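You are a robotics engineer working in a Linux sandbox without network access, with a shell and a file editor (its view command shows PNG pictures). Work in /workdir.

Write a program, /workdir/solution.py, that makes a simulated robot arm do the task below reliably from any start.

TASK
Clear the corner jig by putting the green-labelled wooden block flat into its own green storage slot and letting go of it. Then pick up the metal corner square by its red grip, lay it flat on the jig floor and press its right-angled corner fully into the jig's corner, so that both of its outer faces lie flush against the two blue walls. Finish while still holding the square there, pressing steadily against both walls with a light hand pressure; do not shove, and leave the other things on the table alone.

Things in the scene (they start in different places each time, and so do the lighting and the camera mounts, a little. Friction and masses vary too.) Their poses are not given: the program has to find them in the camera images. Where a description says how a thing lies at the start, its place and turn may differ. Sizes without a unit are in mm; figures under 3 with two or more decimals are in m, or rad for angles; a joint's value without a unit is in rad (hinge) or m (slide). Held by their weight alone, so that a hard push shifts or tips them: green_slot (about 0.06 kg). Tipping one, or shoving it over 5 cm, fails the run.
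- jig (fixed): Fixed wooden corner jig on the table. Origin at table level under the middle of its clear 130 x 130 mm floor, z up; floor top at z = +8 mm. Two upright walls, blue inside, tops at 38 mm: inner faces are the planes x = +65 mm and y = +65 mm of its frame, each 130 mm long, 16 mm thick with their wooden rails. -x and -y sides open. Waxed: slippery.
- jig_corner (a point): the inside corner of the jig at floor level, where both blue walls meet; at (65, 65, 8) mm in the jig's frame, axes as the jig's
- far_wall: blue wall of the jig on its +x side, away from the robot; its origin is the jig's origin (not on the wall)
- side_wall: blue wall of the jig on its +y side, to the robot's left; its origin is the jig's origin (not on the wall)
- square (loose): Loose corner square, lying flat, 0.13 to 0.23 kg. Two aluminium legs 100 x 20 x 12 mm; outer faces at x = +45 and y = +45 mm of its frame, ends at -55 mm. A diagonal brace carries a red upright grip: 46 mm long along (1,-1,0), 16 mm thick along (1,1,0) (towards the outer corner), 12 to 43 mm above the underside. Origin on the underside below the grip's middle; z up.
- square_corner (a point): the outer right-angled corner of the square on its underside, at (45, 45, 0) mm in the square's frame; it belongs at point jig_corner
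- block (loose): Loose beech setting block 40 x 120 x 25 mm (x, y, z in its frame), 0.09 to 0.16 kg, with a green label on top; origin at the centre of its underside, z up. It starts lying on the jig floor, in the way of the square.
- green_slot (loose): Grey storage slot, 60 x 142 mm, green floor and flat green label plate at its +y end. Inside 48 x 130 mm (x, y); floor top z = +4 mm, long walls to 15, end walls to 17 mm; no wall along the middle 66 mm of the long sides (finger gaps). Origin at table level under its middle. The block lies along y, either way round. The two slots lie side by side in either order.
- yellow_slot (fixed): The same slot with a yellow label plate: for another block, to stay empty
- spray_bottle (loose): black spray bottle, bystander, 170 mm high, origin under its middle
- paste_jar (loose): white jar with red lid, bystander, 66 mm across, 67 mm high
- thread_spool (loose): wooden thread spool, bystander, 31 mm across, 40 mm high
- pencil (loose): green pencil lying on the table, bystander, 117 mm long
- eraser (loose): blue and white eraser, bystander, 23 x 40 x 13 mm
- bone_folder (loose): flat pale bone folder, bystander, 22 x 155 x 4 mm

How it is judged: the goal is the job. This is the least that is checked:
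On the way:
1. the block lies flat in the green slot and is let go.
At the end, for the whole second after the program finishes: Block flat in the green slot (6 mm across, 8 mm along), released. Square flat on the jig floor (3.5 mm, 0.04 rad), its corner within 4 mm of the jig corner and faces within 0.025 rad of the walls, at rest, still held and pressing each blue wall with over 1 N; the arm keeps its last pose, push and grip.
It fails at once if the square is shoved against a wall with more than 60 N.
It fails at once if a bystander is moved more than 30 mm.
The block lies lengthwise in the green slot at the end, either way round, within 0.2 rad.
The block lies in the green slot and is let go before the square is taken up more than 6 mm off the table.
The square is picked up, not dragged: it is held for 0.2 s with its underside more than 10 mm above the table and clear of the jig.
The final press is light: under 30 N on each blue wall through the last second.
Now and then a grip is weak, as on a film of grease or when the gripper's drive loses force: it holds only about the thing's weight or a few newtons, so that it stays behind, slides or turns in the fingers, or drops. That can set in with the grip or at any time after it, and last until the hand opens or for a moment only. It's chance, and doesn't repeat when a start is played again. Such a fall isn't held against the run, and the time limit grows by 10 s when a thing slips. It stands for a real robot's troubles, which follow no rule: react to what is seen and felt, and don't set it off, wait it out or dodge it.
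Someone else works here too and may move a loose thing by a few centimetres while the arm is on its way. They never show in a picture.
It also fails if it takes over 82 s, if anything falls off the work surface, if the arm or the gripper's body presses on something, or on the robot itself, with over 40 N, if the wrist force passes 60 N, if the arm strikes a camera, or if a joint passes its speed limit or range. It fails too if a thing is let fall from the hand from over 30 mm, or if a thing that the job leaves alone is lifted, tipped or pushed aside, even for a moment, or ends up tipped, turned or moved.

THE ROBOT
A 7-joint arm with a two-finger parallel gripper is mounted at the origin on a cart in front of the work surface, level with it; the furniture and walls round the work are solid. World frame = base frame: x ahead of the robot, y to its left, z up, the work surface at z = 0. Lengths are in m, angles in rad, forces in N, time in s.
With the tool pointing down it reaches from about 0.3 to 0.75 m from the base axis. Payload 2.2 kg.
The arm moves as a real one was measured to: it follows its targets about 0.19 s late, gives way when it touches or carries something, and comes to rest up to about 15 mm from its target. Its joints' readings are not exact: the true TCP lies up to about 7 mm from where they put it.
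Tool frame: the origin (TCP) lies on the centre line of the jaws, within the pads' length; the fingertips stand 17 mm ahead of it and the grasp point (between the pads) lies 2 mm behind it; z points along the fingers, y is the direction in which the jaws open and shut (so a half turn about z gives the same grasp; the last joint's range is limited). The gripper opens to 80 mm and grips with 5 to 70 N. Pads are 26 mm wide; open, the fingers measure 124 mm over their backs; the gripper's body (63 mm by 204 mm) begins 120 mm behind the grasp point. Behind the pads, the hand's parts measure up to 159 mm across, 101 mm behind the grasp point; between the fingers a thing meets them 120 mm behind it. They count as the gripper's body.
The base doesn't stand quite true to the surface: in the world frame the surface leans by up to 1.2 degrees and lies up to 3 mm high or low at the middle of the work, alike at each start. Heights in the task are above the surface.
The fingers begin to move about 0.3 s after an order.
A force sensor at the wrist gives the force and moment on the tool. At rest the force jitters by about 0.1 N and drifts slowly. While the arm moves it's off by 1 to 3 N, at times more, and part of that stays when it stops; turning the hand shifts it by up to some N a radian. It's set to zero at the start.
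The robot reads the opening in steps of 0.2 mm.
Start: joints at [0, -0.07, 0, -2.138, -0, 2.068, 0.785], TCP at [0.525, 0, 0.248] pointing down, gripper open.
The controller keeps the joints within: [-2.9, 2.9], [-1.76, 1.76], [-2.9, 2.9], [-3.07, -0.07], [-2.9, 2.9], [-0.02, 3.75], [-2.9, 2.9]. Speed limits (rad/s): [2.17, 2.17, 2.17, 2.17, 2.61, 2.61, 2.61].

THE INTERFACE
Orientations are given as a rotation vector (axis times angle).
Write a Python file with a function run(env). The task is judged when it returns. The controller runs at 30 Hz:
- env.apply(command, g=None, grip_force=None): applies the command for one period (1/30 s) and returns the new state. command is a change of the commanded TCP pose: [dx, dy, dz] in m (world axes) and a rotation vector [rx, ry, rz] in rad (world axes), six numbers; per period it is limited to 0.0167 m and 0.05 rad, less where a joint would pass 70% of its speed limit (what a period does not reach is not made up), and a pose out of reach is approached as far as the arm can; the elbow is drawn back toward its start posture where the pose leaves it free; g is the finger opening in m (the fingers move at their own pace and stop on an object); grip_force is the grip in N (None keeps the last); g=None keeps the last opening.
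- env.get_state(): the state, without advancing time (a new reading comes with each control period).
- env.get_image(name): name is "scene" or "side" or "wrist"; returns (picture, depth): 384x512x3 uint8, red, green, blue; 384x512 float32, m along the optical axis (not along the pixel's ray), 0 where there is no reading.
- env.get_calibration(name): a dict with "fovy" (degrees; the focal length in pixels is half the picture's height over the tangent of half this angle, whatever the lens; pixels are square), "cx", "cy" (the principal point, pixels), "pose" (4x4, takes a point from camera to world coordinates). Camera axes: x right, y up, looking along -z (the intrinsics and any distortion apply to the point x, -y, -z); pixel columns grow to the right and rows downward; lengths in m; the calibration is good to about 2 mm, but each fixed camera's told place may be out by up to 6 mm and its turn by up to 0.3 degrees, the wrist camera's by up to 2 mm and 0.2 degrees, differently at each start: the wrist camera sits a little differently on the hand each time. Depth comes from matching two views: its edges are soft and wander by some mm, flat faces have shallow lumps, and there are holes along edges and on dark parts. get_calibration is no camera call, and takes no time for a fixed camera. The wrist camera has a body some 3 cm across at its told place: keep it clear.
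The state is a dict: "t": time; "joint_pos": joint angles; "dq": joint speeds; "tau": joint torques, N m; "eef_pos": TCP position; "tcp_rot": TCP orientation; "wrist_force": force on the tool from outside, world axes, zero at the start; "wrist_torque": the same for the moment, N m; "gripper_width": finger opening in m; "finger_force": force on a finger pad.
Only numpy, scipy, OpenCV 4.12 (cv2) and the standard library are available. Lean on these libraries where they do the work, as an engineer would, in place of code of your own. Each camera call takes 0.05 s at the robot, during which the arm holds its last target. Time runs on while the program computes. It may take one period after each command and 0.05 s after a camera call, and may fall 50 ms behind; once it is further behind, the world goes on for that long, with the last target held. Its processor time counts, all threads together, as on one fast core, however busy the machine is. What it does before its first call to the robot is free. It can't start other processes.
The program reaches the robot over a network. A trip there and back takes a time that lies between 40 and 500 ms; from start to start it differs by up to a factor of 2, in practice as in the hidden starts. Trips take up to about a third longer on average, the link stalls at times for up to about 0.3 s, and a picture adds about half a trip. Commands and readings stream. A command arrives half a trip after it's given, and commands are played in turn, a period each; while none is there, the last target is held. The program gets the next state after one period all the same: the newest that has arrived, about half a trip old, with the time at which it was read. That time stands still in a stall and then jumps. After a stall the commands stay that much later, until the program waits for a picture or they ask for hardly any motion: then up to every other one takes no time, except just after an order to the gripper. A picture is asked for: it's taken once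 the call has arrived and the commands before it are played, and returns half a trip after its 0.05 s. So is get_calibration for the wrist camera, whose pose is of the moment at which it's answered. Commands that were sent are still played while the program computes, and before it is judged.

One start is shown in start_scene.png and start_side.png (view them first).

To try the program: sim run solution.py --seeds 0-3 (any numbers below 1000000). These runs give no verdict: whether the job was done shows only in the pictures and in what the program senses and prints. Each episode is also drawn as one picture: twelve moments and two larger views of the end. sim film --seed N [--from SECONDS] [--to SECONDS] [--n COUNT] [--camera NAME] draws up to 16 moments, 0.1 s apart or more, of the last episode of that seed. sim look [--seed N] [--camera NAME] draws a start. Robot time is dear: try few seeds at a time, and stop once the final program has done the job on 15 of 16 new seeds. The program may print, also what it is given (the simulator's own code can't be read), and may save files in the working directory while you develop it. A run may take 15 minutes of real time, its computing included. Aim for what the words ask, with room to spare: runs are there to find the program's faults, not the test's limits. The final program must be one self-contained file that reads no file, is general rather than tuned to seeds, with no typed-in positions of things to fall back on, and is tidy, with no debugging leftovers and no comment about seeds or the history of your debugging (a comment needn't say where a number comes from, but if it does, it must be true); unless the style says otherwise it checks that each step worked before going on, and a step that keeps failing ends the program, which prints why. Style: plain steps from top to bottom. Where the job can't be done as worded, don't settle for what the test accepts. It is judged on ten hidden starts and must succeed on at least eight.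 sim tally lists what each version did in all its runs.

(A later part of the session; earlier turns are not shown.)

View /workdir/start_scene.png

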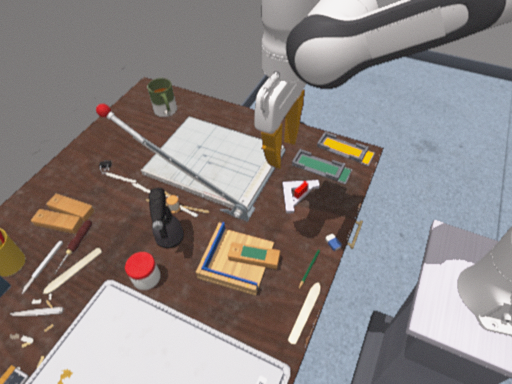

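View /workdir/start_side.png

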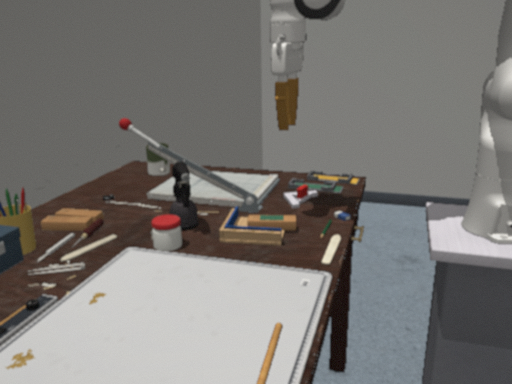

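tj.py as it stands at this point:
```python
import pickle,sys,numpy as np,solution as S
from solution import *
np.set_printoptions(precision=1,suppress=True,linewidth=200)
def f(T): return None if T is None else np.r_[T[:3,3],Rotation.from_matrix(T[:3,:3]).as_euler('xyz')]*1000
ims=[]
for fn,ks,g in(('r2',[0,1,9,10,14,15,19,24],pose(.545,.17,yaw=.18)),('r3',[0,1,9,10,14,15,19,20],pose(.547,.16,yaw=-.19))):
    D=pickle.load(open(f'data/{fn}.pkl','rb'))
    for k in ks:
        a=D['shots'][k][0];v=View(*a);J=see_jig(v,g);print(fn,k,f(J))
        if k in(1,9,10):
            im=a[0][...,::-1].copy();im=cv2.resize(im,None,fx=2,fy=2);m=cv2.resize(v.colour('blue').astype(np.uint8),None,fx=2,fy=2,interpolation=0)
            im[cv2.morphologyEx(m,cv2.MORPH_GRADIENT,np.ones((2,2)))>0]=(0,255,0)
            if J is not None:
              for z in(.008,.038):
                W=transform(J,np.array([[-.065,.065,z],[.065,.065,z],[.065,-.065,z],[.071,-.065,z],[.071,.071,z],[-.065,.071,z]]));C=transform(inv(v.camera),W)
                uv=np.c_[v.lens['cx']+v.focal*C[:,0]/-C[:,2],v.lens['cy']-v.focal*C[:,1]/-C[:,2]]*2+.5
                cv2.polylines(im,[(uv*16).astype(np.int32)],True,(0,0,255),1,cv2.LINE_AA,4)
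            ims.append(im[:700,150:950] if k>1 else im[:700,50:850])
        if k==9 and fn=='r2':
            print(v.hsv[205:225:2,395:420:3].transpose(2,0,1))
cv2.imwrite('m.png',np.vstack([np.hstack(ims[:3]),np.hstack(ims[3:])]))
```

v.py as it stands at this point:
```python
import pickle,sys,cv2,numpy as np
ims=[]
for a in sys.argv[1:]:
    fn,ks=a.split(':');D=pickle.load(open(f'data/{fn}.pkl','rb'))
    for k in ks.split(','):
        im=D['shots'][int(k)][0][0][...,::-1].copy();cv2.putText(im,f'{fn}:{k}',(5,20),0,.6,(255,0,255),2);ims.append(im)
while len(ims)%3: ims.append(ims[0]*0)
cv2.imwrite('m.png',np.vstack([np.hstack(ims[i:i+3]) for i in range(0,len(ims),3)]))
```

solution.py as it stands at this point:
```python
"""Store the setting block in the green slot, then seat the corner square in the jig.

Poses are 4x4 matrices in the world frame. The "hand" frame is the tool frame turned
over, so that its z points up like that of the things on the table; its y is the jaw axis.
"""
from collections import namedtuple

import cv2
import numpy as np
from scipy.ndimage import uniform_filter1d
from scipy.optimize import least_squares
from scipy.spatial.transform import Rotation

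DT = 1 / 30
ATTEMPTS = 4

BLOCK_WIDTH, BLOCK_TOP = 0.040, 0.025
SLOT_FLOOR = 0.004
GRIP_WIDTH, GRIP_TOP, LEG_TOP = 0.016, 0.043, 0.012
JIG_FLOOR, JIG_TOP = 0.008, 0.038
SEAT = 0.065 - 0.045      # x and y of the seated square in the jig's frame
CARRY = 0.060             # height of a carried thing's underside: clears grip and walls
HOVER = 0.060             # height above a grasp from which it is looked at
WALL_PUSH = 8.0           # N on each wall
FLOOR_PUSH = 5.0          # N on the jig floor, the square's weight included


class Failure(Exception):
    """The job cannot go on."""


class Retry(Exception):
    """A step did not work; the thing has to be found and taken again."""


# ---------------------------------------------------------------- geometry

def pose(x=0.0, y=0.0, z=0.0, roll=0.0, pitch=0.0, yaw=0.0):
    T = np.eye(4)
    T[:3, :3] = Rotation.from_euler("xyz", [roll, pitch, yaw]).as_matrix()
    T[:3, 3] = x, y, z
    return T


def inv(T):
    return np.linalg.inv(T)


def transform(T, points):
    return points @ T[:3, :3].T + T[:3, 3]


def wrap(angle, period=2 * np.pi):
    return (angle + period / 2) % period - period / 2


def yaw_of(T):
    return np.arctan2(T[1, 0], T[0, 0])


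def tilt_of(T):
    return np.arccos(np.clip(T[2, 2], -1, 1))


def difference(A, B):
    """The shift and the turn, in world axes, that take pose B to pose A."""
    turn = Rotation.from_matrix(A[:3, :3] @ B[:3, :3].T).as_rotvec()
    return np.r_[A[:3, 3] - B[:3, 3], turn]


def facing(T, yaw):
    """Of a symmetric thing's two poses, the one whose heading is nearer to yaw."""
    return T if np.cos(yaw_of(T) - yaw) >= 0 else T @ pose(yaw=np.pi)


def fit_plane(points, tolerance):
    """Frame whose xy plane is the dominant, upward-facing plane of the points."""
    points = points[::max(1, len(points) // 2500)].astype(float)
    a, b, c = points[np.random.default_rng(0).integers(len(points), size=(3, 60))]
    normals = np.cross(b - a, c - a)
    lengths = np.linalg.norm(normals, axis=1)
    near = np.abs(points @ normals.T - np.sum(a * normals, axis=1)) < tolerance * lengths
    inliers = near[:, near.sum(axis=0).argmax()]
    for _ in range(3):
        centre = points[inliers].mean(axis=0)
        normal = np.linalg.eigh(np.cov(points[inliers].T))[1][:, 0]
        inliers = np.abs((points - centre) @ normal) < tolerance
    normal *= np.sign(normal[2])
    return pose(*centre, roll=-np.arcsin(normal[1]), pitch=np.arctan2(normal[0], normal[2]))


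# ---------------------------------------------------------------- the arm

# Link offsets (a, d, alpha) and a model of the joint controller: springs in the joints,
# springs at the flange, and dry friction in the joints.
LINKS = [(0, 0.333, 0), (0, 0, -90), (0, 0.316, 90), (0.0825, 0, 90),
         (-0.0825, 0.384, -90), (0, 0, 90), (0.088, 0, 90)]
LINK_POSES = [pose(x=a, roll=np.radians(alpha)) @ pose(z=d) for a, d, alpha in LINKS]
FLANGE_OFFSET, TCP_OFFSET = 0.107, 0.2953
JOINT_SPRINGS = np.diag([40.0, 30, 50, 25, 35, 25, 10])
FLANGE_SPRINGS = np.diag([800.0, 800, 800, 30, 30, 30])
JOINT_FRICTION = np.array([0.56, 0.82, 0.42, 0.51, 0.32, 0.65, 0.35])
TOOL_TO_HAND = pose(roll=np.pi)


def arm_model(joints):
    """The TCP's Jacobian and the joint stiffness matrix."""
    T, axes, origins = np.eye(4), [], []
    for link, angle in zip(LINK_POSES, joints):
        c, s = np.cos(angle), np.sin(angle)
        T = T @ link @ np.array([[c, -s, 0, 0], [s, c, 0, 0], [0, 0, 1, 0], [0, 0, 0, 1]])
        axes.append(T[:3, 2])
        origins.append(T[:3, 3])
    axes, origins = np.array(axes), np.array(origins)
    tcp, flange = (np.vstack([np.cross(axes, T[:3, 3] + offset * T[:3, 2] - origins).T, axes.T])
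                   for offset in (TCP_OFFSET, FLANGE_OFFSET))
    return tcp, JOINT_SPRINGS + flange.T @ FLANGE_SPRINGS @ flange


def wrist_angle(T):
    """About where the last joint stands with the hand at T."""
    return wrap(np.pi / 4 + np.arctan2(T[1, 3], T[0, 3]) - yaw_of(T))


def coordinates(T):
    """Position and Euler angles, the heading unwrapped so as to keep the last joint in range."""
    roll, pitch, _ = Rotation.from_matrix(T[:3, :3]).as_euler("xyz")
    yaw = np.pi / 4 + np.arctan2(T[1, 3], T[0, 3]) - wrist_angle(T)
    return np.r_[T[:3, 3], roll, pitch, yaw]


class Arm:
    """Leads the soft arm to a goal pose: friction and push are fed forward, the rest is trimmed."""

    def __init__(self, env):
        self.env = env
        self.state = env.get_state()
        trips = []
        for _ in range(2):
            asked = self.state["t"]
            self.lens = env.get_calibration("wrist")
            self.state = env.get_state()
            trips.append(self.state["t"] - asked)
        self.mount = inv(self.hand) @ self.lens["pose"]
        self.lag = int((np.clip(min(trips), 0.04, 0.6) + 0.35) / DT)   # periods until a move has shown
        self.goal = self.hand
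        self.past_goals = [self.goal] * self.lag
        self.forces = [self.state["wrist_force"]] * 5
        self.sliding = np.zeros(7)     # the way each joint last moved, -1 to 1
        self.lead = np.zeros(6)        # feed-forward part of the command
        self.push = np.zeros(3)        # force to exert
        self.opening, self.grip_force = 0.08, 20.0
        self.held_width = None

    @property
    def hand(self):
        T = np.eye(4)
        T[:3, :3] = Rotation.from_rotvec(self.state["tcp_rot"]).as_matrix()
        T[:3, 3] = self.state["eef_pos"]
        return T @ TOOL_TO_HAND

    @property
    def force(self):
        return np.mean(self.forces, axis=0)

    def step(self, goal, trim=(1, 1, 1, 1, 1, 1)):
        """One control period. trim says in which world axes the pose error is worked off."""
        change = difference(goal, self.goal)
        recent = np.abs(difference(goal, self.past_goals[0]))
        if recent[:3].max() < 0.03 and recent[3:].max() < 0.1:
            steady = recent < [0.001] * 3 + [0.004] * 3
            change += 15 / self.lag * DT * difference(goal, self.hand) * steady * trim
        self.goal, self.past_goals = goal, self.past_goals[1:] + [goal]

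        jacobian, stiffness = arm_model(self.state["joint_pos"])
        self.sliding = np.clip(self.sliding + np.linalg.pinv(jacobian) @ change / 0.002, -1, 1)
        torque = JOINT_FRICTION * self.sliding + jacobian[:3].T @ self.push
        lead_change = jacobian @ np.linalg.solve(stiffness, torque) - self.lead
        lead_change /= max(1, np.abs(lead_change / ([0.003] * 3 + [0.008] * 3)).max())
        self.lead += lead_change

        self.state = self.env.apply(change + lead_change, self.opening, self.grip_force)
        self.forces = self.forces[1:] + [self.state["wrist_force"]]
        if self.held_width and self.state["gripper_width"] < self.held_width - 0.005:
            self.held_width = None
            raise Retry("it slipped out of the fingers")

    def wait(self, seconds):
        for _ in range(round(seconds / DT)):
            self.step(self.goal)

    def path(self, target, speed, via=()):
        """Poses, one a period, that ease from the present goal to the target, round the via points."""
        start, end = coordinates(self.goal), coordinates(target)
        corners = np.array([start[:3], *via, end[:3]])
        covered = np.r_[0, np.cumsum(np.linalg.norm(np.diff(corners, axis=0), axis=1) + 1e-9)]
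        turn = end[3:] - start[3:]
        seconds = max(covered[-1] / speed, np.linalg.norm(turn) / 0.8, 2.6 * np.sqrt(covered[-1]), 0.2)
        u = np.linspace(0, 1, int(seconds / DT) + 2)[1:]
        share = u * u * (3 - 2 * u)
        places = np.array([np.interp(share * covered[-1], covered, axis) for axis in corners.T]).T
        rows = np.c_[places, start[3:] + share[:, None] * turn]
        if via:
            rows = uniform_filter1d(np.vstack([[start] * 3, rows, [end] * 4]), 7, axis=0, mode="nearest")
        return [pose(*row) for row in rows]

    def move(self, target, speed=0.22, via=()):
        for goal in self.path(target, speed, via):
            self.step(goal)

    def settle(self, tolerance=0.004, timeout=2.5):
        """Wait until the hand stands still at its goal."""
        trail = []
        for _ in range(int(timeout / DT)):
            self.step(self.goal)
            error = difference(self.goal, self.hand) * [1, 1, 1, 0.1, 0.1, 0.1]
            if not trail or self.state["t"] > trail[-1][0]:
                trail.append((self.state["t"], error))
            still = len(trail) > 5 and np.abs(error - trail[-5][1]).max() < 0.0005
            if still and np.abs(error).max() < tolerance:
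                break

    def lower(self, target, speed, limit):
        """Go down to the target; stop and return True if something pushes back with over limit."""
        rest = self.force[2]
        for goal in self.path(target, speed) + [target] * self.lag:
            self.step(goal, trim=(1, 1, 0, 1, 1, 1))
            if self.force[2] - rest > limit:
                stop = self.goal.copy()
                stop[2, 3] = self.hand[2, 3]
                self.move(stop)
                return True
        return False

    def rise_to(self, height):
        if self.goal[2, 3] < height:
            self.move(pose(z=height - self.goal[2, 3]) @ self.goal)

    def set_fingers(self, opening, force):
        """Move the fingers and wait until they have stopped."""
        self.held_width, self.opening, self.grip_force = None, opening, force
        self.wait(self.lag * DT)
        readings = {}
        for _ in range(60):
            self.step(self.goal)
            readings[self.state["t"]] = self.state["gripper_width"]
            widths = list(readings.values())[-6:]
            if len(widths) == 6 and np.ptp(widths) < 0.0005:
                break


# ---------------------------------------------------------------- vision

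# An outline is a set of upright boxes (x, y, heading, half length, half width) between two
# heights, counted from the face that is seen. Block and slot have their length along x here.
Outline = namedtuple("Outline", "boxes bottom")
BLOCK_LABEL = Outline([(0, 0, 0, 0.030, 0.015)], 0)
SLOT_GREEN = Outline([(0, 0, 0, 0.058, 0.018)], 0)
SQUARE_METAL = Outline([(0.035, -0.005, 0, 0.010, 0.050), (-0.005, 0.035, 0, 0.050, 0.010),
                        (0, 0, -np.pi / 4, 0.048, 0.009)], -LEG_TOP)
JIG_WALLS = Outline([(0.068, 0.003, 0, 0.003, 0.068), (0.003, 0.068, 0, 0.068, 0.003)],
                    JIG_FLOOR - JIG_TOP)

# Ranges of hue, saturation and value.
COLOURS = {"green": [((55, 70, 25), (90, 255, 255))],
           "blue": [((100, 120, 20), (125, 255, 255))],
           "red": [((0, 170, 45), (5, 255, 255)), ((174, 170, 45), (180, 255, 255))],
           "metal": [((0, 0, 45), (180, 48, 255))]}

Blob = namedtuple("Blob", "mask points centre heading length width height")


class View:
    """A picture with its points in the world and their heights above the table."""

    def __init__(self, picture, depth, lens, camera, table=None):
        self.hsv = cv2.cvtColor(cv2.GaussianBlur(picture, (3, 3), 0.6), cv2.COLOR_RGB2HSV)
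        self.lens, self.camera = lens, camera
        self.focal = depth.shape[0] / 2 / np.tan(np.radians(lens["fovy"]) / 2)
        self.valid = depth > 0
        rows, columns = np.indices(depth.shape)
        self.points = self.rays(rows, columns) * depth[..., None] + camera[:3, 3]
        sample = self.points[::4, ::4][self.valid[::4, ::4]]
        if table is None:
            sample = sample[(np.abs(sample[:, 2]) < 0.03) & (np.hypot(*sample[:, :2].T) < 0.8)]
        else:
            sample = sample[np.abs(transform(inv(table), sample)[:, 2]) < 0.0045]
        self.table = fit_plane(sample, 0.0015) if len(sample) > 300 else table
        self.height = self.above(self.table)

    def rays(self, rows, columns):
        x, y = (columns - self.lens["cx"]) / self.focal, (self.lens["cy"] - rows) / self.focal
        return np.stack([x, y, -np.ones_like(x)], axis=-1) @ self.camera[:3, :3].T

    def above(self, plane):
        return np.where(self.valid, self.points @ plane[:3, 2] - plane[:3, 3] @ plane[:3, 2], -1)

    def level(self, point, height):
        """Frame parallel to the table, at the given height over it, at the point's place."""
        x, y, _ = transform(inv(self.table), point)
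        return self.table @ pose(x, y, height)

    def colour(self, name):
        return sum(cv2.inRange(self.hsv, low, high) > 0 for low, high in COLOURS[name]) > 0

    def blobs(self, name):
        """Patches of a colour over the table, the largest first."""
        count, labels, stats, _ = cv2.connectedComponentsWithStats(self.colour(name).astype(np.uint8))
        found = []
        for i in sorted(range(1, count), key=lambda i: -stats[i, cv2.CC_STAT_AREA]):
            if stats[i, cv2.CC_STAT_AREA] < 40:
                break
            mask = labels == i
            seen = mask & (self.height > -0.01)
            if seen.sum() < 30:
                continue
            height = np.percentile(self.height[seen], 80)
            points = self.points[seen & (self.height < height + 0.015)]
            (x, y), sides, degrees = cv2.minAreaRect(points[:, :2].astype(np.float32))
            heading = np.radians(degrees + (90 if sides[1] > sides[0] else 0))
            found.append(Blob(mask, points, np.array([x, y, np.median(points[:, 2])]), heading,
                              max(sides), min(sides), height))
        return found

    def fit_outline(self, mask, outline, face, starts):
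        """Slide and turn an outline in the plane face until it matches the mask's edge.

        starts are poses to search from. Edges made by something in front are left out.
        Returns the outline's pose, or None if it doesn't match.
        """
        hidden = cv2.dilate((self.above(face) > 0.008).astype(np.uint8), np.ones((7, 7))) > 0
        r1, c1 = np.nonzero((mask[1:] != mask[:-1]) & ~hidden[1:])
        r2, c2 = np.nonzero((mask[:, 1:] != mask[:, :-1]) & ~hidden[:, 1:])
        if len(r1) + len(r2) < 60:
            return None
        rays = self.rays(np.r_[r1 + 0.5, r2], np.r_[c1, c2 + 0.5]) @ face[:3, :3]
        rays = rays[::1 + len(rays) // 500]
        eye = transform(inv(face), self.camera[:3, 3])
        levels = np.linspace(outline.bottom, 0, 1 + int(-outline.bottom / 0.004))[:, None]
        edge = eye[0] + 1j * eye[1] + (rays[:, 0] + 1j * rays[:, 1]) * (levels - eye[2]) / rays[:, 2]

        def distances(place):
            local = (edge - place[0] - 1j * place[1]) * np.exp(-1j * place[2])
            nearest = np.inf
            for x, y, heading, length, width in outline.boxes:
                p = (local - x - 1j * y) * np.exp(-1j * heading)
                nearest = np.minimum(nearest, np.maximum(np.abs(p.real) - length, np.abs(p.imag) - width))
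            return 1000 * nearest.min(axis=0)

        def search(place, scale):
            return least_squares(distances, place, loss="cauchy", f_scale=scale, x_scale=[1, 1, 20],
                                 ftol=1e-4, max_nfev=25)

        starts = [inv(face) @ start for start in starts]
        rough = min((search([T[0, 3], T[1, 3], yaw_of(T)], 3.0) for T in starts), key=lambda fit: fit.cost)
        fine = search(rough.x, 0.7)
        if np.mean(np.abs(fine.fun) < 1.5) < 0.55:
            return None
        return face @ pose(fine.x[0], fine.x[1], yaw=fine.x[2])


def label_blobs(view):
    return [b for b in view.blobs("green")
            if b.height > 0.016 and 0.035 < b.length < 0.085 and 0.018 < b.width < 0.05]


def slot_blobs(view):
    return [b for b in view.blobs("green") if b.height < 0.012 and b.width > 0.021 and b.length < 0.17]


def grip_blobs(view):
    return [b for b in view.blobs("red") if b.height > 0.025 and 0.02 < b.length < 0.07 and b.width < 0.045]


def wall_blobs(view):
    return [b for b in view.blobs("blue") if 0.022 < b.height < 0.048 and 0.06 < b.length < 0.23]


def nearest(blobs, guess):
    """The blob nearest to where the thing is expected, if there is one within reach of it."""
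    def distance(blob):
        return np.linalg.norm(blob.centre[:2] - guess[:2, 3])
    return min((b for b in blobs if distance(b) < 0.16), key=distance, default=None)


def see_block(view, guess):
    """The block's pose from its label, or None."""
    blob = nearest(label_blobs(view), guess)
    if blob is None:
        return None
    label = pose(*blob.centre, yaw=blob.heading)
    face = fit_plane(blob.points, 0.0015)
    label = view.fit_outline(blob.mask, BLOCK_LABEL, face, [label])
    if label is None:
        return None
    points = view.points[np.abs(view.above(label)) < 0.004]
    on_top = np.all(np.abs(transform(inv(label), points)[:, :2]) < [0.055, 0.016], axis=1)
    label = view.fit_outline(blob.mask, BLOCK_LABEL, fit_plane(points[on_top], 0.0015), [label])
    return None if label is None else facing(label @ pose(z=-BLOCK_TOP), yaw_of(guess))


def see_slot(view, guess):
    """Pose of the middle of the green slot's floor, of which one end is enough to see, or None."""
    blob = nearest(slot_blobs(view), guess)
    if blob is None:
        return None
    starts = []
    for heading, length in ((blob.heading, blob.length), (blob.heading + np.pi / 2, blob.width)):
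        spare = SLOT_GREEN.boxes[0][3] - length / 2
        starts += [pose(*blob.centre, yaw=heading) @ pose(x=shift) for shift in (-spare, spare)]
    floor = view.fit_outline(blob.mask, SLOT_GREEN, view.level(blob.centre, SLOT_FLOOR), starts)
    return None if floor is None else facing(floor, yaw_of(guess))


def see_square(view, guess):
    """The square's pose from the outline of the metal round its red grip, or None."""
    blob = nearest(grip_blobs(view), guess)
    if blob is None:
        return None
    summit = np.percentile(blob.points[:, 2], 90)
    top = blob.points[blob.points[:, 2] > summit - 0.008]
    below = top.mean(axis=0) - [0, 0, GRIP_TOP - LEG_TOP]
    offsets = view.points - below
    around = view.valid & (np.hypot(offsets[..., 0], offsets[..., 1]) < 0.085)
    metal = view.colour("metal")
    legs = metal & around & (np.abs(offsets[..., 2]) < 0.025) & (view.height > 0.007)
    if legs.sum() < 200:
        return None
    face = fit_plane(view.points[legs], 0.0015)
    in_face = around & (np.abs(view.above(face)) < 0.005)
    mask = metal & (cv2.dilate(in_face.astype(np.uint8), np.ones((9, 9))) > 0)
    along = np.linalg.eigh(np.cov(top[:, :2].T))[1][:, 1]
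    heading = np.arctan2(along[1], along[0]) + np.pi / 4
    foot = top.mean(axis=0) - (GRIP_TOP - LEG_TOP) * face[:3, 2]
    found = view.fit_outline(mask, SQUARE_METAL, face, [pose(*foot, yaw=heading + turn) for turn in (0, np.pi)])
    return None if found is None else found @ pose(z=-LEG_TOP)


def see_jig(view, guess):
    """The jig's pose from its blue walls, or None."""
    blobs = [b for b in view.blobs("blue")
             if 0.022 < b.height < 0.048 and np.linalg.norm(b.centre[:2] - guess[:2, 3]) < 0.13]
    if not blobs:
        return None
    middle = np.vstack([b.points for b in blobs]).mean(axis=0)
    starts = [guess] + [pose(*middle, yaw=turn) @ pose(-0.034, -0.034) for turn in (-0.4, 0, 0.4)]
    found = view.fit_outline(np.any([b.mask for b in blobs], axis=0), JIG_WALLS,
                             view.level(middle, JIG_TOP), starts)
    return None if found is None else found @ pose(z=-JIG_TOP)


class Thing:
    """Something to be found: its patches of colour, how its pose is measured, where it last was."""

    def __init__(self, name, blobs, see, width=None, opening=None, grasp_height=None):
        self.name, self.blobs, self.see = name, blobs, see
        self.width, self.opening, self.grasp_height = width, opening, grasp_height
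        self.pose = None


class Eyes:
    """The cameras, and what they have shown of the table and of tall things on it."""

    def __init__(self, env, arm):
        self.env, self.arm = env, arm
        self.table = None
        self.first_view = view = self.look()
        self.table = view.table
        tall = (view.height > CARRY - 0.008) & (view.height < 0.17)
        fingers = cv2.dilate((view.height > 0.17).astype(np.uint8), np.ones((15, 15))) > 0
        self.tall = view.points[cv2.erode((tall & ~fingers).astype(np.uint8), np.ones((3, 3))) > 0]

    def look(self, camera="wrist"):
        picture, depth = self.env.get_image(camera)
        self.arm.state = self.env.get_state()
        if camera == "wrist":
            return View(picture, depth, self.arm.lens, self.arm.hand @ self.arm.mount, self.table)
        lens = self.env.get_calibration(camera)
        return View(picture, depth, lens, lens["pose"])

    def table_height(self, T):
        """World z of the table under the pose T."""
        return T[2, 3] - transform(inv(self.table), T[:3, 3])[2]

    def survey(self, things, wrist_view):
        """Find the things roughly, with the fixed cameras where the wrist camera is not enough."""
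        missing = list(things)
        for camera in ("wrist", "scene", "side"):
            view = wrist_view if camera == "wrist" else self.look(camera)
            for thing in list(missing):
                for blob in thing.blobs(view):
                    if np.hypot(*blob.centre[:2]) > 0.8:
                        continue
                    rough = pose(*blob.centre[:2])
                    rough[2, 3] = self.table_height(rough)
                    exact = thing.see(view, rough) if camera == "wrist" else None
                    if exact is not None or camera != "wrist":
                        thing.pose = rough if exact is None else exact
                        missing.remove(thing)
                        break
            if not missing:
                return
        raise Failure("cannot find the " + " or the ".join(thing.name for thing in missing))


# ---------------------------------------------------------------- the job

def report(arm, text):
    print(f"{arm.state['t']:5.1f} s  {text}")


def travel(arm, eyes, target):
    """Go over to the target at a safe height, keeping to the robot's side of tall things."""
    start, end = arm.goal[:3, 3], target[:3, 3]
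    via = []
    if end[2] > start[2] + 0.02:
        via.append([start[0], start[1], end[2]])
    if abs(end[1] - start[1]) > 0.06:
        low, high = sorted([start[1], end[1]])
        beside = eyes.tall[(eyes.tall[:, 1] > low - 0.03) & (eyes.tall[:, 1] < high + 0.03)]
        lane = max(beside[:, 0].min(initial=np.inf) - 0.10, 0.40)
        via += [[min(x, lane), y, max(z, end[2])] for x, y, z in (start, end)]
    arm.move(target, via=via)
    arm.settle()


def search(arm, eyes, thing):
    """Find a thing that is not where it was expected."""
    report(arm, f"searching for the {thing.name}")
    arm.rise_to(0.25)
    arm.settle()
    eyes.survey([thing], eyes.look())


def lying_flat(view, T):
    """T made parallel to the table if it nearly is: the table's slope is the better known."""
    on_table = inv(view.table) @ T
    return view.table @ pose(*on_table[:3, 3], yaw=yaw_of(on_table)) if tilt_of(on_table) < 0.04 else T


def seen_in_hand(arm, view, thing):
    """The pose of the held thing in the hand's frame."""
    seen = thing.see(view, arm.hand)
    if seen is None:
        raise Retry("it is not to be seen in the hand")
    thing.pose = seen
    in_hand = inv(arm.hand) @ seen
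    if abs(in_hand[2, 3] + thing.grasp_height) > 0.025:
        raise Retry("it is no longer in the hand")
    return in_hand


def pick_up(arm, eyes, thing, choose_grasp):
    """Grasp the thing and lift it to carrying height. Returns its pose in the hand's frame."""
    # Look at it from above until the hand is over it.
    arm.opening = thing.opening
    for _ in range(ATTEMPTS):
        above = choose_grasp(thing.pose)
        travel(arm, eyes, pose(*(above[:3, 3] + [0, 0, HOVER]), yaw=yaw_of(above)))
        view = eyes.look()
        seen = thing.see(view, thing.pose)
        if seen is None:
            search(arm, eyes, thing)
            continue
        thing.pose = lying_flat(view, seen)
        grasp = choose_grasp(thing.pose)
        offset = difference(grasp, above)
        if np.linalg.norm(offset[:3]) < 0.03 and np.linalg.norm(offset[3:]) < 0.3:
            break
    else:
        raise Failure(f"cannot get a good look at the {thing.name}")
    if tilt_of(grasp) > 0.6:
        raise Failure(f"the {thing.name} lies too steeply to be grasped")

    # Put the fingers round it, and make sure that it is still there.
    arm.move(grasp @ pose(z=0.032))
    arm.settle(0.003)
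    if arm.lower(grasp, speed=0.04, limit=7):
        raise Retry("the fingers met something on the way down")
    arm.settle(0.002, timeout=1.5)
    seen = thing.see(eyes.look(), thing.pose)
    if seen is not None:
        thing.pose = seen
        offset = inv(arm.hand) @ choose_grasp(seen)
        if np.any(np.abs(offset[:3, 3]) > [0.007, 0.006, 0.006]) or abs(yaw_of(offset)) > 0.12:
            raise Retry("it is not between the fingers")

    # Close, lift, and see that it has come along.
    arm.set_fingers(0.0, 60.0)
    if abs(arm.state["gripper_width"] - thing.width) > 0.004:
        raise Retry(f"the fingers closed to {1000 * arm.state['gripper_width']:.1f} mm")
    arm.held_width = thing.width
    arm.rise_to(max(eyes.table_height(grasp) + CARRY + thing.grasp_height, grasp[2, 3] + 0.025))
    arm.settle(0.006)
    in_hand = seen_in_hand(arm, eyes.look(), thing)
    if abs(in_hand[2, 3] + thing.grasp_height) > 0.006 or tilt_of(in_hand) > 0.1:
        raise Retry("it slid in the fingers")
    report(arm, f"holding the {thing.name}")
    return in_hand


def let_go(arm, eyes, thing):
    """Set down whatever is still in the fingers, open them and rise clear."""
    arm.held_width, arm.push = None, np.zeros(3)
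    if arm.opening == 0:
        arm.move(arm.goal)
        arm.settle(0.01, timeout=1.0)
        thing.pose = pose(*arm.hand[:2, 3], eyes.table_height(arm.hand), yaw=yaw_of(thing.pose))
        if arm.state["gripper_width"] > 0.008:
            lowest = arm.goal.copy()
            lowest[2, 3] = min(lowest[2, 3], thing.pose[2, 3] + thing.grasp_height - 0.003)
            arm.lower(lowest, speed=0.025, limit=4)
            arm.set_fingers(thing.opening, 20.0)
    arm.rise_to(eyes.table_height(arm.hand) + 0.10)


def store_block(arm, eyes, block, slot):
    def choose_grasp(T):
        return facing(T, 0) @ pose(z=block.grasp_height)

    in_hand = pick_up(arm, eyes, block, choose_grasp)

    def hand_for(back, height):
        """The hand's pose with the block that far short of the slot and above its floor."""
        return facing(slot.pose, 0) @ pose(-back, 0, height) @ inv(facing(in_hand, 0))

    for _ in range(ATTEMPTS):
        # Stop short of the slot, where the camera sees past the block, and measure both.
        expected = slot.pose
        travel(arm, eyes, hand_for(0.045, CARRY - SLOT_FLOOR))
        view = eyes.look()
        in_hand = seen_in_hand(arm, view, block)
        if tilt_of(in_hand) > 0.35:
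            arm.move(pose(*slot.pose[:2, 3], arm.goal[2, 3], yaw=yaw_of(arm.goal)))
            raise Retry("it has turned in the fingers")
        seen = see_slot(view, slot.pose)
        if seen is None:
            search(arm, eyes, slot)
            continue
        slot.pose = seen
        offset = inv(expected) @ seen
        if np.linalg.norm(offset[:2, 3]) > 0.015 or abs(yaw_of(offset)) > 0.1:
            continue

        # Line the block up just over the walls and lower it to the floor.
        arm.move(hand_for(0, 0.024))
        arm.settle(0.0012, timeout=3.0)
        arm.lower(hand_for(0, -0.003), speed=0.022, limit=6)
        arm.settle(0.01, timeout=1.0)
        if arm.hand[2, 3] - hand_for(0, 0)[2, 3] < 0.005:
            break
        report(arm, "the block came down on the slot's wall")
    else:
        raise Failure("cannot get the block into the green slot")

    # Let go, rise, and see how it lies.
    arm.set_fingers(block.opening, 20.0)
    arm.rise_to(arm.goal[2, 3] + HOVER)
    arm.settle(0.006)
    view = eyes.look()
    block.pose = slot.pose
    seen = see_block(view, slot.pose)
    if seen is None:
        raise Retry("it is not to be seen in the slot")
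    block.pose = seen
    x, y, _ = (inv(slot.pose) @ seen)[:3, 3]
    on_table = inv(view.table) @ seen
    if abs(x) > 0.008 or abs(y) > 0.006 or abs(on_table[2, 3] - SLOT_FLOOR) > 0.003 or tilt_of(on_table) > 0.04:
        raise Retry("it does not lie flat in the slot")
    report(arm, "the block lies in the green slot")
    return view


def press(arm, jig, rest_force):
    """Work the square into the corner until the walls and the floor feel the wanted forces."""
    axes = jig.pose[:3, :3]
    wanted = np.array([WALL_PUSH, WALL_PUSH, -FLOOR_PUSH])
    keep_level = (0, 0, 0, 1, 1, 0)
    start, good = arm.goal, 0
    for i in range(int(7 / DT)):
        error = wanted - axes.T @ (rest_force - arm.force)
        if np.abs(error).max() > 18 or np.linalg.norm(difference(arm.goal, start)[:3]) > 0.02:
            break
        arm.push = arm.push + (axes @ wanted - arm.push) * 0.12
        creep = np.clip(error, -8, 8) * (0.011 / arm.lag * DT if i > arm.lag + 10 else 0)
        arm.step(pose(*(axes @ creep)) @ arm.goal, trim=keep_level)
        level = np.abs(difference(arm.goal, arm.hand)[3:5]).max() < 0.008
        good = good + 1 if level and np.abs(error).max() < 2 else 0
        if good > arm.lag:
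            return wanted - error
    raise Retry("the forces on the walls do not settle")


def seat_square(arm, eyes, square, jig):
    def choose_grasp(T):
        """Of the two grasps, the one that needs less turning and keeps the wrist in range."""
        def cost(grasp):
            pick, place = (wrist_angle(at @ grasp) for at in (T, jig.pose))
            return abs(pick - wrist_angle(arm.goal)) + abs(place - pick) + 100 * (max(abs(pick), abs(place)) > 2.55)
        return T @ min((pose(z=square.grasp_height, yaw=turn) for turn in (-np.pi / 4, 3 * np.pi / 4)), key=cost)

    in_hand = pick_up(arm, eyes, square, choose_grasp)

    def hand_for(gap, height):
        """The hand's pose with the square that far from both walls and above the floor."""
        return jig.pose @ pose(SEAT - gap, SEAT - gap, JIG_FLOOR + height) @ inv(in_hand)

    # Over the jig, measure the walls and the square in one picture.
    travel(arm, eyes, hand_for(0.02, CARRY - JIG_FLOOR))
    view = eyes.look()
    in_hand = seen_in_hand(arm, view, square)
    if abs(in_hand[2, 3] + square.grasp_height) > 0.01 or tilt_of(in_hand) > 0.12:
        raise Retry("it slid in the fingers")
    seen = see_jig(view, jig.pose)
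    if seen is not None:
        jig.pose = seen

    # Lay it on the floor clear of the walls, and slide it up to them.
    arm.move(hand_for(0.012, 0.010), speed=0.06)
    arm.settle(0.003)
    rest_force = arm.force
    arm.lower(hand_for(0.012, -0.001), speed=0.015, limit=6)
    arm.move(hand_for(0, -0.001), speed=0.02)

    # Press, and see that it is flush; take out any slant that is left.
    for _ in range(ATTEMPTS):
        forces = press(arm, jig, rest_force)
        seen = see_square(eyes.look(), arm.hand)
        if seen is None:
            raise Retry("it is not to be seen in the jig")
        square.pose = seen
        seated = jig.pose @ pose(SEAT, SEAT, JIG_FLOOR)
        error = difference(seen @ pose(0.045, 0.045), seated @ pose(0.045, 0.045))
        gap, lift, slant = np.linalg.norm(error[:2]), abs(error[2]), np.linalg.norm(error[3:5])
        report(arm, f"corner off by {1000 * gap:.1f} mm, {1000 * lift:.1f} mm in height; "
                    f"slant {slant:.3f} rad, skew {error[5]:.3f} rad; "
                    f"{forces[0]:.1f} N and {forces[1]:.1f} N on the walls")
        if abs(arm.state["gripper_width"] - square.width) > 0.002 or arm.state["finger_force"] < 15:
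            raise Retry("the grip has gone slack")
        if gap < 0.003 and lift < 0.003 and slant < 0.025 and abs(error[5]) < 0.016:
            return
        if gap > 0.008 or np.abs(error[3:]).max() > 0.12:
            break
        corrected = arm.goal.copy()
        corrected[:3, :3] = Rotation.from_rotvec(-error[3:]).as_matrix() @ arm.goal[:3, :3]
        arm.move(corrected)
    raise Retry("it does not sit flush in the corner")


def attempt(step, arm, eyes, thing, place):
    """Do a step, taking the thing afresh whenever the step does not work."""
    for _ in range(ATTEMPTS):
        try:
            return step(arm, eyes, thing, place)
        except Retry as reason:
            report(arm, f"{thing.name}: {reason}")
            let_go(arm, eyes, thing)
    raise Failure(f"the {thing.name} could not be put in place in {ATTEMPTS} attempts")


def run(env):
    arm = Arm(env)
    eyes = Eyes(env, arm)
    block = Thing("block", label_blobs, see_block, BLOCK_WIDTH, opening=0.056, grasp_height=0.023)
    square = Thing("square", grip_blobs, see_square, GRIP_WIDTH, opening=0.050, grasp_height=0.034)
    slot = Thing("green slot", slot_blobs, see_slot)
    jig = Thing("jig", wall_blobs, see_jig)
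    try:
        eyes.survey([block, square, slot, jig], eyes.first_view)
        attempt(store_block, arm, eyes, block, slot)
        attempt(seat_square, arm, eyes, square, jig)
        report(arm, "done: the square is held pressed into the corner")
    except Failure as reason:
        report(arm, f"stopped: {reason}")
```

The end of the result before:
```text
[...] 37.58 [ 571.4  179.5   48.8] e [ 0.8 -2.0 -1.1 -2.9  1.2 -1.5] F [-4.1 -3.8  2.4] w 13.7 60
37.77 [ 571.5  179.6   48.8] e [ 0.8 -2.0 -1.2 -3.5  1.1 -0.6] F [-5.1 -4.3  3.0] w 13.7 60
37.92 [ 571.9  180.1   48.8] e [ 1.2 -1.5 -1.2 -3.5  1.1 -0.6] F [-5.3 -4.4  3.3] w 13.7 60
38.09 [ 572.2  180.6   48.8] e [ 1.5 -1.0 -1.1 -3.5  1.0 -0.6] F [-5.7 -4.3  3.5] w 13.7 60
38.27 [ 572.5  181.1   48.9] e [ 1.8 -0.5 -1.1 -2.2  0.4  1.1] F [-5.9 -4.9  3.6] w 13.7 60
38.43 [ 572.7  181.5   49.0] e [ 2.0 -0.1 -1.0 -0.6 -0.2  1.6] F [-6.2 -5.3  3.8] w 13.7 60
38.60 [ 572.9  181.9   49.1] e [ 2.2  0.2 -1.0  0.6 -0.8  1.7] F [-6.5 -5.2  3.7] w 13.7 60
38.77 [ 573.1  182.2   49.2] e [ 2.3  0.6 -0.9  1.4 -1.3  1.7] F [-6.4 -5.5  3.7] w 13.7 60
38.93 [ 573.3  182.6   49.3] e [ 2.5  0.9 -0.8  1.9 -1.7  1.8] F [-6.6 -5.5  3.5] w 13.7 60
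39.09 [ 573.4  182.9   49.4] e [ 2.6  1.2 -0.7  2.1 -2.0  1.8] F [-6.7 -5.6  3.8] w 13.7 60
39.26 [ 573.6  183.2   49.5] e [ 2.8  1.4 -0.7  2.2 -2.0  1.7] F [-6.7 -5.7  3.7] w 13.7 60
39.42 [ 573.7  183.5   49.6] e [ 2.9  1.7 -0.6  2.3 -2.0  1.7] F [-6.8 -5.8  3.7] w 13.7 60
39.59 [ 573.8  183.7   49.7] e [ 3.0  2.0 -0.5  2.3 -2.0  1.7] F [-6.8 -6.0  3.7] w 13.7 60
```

```bash
cd /workdir; python3 - <<'E'
s=open('solution.py').read()
def rep(a,b):
    global s
    assert s.count(a)==1,a
    s=s.replace(a,b)
rep('((100, 120, 20), (125, 255, 255))','((100, 52, 20), (155, 255, 255))')
rep('''        self.state = env.get_state()
        trips = []
        for _ in range(2):
            asked = self.state["t"]
            self.lens = env.get_calibration("wrist")
            self.state = env.get_state()
            trips.append(self.state["t"] - asked)
''','''        times = []
        for _ in range(3):     # each call takes one trip over the network
            self.lens = env.get_calibration("wrist")
            self.state = env.get_state()
            times.append(self.state["t"])
        trip = np.clip(np.diff(times).min(), 0.04, 0.6)
''')
rep("int((np.clip(min(trips), 0.04, 0.6) + 0.35) / DT) ","int((trip + 0.38) / DT) ")
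rep("change += 15 / self.lag","change += 14 / self.lag")
rep('''    arm.held_width = thing.width
''','''    if arm.state["finger_force"] < SLACK_GRIP:
        raise Retry("the grip is slack")
    arm.held_width = arm.state["gripper_width"]
''')
rep("arm.set_fingers(0.0, 60.0)","arm.set_fingers(0.0, GRIP_FORCE)")
rep('''thing.width) > 0.004''','''thing.width) > 0.005''')
rep('''abs(arm.state["gripper_width"] - square.width) > 0.002 or arm.state["finger_force"] < 15''','''abs(arm.state["gripper_width"] - arm.held_width) > 0.002 or arm.state["finger_force"] < SLACK_GRIP''')
rep("WALL_PUSH = 8.0 ","GRIP_FORCE = 60.0\nSLACK_GRIP = 20.0         # N on a pad below which a grip is not trusted\nWALL_PUSH = 8.0 ")
rep('''        seen = see_square(eyes.look(), arm.hand)
        if seen is None:
            raise Retry("it is not to be seen in the jig")
        square.pose = seen
''','''        view = eyes.look()
        seen = see_square(view, arm.hand)
        if seen is None:
            raise Retry("it is not to be seen in the jig")
        square.pose = seen
        measure_jig(view, jig)
''')
rep('''    seen = see_jig(view, jig.pose)
    if seen is not None:
        jig.pose = seen
''','''    measure_jig(view, jig)
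''')
rep('''def press(arm''','''def measure_jig(view, jig):
    """Refine the jig's pose; it is fixed, so the last measurement stands if this one fails."""
    seen = see_jig(view, jig.pose)
    if seen is not None:
        jig.pose = seen


def press(arm''')
open('solution.py','w').write(s)
E
python3 tj.py | grep ^r; cat solution.py hook.py > dev.py; sim run dev.py --seeds 2-7 > o.txt; grep -v -E "^       " o.txt
```

```text
r2 0 [545.1 170.    5.4  -5.3   6.9 176.2]
r2 1 [544.8 175.2   7.5  -1.5   2.3 181.3]
r2 9 [545.3 173.7   7.5   0.8   3.  181.2]
r2 10 [545.  173.3   7.5  -0.1   1.5 181.6]
r2 14 [545.  172.1   7.8  -1.3   2.1 181.2]
r2 15 [545.2 173.7   7.5  -0.6   1.1 177.9]
r2 19 [545.1 172.9   7.7  -1.3   1.4 182.1]
r2 24 [545.  172.9   7.8  -1.4   1.7 180.9]
r3 0 [ 546.4  158.4    6.1   -5.6    4.2 -195. ]
r3 1 [ 546.5  163.7    8.    -1.1    2.3 -189.6]
r3 9 [ 547.5  163.3    7.5   -4.1    0.3 -189.8]
r3 10 [ 547.   164.5    7.7    0.1   -1.4 -188.3]
r3 14 [ 546.8  163.4    8.2   -0.6   -1.6 -189.4]
r3 15 [ 545.8  164.8    7.7    0.2   -1.  -191.1]
r3 19 [ 547.4  163.6    8.2   -0.7   -0.8 -187.1]
r3 20 [ 548.1  170.2    7.6   -0.3   -1.3 -191.4]
seed 2: ran (71.25 s, 0.23 s of it while the program computed)
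  peaks (forces smoothed over 0.04 s; joint_speed as a share of its limit): {'wrist_N': 10.54, 'joint_speed': 0.63}; upsets: ['green_slot was moved 19 mm at 10.4 s']
  printed:
      8.5 s  holding the block
     19.7 s  block: it does not lie flat in the slot
     26.2 s  holding the block
     34.0 s  block: it does not lie flat in the slot
     40.8 s  holding the block
     48.6 s  the block lies in the green slot
     58.4 s  holding the square
     69.8 s  corner off by 0.9 mm, 0.0 mm in height; slant 0.000 rad, skew 0.004 rad; 7.8 N and 6.3 N on the walls
     69.8 s  done: the square is held pressed into the corner
    data/r7.pkl
seed 3: ran (43.68 s, 0.38 s of it while the program computed)
  peaks (forces smoothed over 0.04 s; joint_speed as a share of its limit): {'wrist_N': 10.53, 'joint_speed': 0.55}; upsets: ['green_slot was moved 25 mm at 8.8 s']
  printed:
      7.9 s  holding the block
     18.6 s  the block lies in the green slot
     25.1 s  square: it slipped out of the fingers
     31.9 s  holding the square
     42.2 s  corner off by 0.9 mm, 0.0 mm in height; slant 0.001 rad, skew -0.003 rad; 7.4 N and 6.5 N on the walls
     42.2 s  done: the square is held pressed into the corner
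    data/r6.pkl
seed 4: ran (40.56 s, 0.22 s of it while the program computed)
  peaks (forces smoothed over 0.04 s; joint_speed as a share of its limit): {'wrist_N': 10.87, 'joint_speed': 0.46}
  printed:
      7.9 s  holding the block
     16.2 s  the block lies in the green slot
     22.5 s  square: it slipped out of the fingers
     29.0 s  holding the square
     39.1 s  corner off by 0.5 mm, 0.1 mm in height; slant 0.001 rad, skew -0.003 rad; 7.8 N and 6.4 N on the walls
     39.1 s  done: the square is held pressed into the corner
    data/r5.pkl
seed 5: ran (35.55 s, 0.2 s of it while the program computed)
  peaks (forces smoothed over 0.04 s; joint_speed as a share of its limit): {'wrist_N': 10.45, 'joint_speed': 0.48}
  printed:
      7.2 s  holding the block
     16.6 s  the block lies in the green slot
     23.6 s  holding the square
     34.1 s  corner off by 0.9 mm, 0.0 mm in height; slant 0.001 rad, skew -0.003 rad; 6.9 N and 6.5 N on the walls
     34.1 s  done: the square is held pressed into the corner
    data/r4.pkl
seed 6: ran (38.33 s, 0.36 s of it while the program computed)
  peaks (forces smoothed over 0.04 s; joint_speed as a share of its limit): {'wrist_N': 10.7, 'joint_speed': 0.31}
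  printed:
      8.7 s  holding the block
     19.1 s  the block lies in the green slot
     27.4 s  holding the square
     36.8 s  corner off by 0.3 mm, 0.0 mm in height; slant 0.002 rad, skew -0.001 rad; 7.1 N and 6.3 N on the walls
     36.8 s  done: the square is held pressed into the corner
    data/r8.pkl
seed 7: ran (37.43 s, 0.42 s of it while the program computed)
  peaks (forces smoothed over 0.04 s; joint_speed as a share of its limit): {'wrist_N': 10.32, 'joint_speed': 0.36}
  printed:
      8.4 s  holding the block
     18.5 s  the block lies in the green slot
     26.7 s  holding the square
     36.0 s  corner off by 0.9 mm, 0.0 mm in height; slant 0.001 rad, skew -0.003 rad; 7.2 N and 6.4 N on the walls
     36.0 s  done: the square is held pressed into the corner
    data/r9.pkl
seed 2 drawn, picture: /workdir/pics/film_10_2.png
seed 3 drawn, picture: /workdir/pics/film_10_3.png
seed 4 drawn, picture: /workdir/pics/film_10_4.png
seed 5 drawn, picture: /workdir/pics/film_10_5.png
seed 6 drawn, picture: /workdir/pics/film_10_6.png
seed 7 drawn, picture: /workdir/pics/film_10_7.png
6 run
```

```bash
cd /workdir; sed -n 1,50p o.txt | cut -c1-200; python3 v.py r7:4,5,6,8,10,11,12,16,17
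```

View /workdir/m.png

```text
seed 2: ran (71.25 s, 0.23 s of it while the program computed)
  peaks (forces smoothed over 0.04 s; joint_speed as a share of its limit): {'wrist_N': 10.54, 'joint_speed': 0.63}; upsets: ['green_slot was moved 19 mm at 10.4 s']
  printed:
       look 0 wrist 0.47 lag 14 err [-0.0, 0.0, -0.0, -0.0, 0.0, 0.0] F [0.1, -0.1, -0.1] w 0.0806 0.0
           see_block [563.8, 152.9, 13.2, -14.6, 1.6, -343.5] inhand [38.0, 152.9, -235.4, -15.0, 2.9, -343.5]
           see_square None inhand None
           see_jig [583.5, 155.4, 4.9, -9.2, 2.9, -167.2] inhand [57.7, 155.4, -243.8, -9.4, 4.2, -167.2]
       look 1 scene 0.74 lag 14 err [0.0, 0.0, -0.0, 0.0, 0.0, -0.0] F [0.1, -0.1, -0.1] w 0.0806 0.0
       look 2 wrist 3.39 lag 14 err [-0.5, -0.8, 1.1, -0.9, 0.8, -2.0] F [-0.0, -0.4, 0.0] w 0.0559 0.0
           see_block [563.7, 158.4, 15.0, -5.4, 0.3, -342.1] inhand [-2.2, 3.7, -80.1, -6.5, 0.8, -0.5]
       look 3 wrist 6.35 lag 14 err [-1.4, 0.2, -0.5, 3.2, 0.0, 1.1] F [-0.1, -0.2, 0.2] w 0.0559 0.0
           see_block [563.2, 159.7, 14.9, -4.6, 1.0, -341.9] inhand [-2.4, 0.9, -23.6, 4.3, 2.2, 1.3]
       look 4 wrist 8.47 lag 14 err [-0.8, 0.6, 1.4, 1.1, 5.9, -1.0] F [-0.1, -0.2, -1.1] w 0.0372 33.7
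           see_block [562.0, 158.5, 62.8, -3.3, -5.0, -344.4] inhand [-2.7, -0.2, -23.7, 1.6, 1.0, -3.3]
      8.5 s  holding the block
       look 5 wrist 12.07 lag 14 err [-0.3, -1.0, 0.8, -0.0, -0.9, -1.1] F [0.1, -0.1, -1.2] w 0.0372 33.7
           see_block [495.8, -304.6, 64.3, 0.9, 2.0, 1.4] inhand [-2.7, -0.1, -23.7, 2.5, 2.1, -3.0]
           see_slot [572.3, -327.8, 11.4, -17.8, 1.8, 19.7] inhand [73.6, -23.6, -76.7, -16.2, 1.8, 15.3]
       look 6 wrist 13.45 lag 14 err [-1.5, -2.4, 0.9, -7.0, 1.6, -3.8] F [0.0, -0.0, -1.4] w 0.0372 33.7
           see_block [528.9, -325.2, 66.5, -11.3, 0.3, 23.6] inhand [-2.8, -0.1, -23.7, 2.0, 2.4, -2.9]
           see_slot [572.2, -329.3, 10.8, -12.0, -3.4, 23.6] inhand [40.3, -4.6, -79.6, 1.4, -1.3, -2.9]
       look 7 wrist 19.67 lag 14 err [-0.8, 0.7, -2.1, 5.5, 6.8, -0.4] F [0.0, 0.0, 0.2] w 0.0559 0.0
           see_block [572.0, -330.9, 7.4, -12.6, 12.7, 30.4] inhand [-4.7, 0.4, -86.2, 7.1, 24.9, 3.8]
     19.7 s  block: it does not lie flat in the slot
       look 8 wrist 21.32 lag 14 err [1.6, -0.1, 0.6, 0.2, -6.9, 1.5] F [0.1, 0.0, 0.1] w 0.0559 0.0
           see_block [572.3, -331.1, 7.4, -10.8, 11.6, 27.4] inhand [2.2, -0.7, -82.4, -10.7, 4.6, -1.5]
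       look 9 wrist 23.99 lag 14 err [1.2, -0.3, -0.4, -1.0, -1.1, -0.2] F [0.0, -0.1, 0.3] w 0.0559 0.0
           see_block [572.7, -329.6, 7.3, -9.9, 12.3, 28.4] inhand [1.6, 1.1, -23.6, -0.9, 17.3, 0.8]
       look 10 wrist 26.23 lag 14 err [-2.7, 0.8, 1.5, 2.1, 7.2, -0.1] F [0.1, -0.1, -1.2] w 0.0359 60.0
           see_block [576.8, -332.2, 67.0, -16.9, 3.8, 26.1] inhand [1.6, -0.3, -23.6, -4.6, 17.0, -1.3]
     26.2 s  holding the block
       look 11 wrist 27.73 lag 14 err [-1.1, 0.0, 2.1, 2.9, -6.9, 0.5] F [-0.1, -0.2, -1.4] w 0.0359 60.0
           see_block [527.9, -329.7, 64.5, -13.2, 5.0, 23.5] inhand [1.6, -0.2, -23.6, -3.2, 18.4, -1.0]
           see_slot [572.0, -328.6, 10.8, -12.4, -3.8, 18.4] inhand [45.0, 0.4, -77.9, -2.4, 9.6, -6.2]
       look 12 wrist 34.04 lag 14 err [-2.5, 1.8, -2.5, 5.4, 8.2, 1.1] F [-0.1, -0.1, 0.2] w 0.0559 0.0
           see_block [571.2, -330.5, 7.3, -10.4, 12.6, 12.2] inhand [-3.9, 0.8, -86.5, 4.3, 43.0, -5.8]
     34.0 s  block: it does not lie flat in the slot
       look 13 wrist 35.88 lag 14 err [-0.8, -0.4, -0.9, -1.6, 3.3, 2.3] F [-0.0, -0.0, -0.0] w 0.0559 0.0
           see_block [571.4, -330.7, 7.4, -10.1, 12.6, 16.8] inhand [-1.2, -0.9, -83.8, -11.6, 15.9, 6.9]
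       look 14 wrist 38.55 lag 14 err [0.6, -0.6, -0.7, -2.4, -0.3, -0.9] F [-0.1, -0.1, 0.1] w 0.0559 0.0
           see_block [572.3, -329.3, 7.3, -10.0, 11.3, 19.5] inhand [1.5, 0.7, -23.8, 1.0, 17.8, 1.8]
       look 15 wrist 40.8 lag 14 err [-1.0, 0.2, 1.2, 2.6, 5.3, -0.5] F [-0.1, 0.0, -1.5] w 0.0359 60.0
           see_block [573.9, -331.0, 67.1, -15.1, 6.6, 21.1] inhand [1.5, -0.0, -23.9, 1.1, 18.6, 3.8]
     40.8 s  holding the block
       look 16 wrist 42.32 lag 14 err [0.3, 2.5, 1.9, 6.0, -9.0, 0.6] F [-0.1, 0.1, -1.4] w 0.0359 60.0
           see_block [526.3, -331.4, 64.7, -17.5, 4.9, 12.4] inhand [1.5, -0.1, -23.9, 1.8, 18.3, -1.6]
           see_slot [572.3, -328.4, 10.9, -12.0, -4.4, 21.0] inhand [46.8, 3.3, -78.2, 7.4, 8.8, 6.8]
       look 17 wrist 48.64 lag 14 err [-2.5, 1.6, -2.4, 4.8, 8.7, 0.6] F [0.1, -0.0, 0.2] w 0.0559 0.0
           see_block [571.9, -330.0, 7.3, -11.5, 13.5, 26.9] inhand [-3.7, 1.3, -86.7, 7.5, 44.8, 5.3]
     48.6 s  the block lies in the green slot
```

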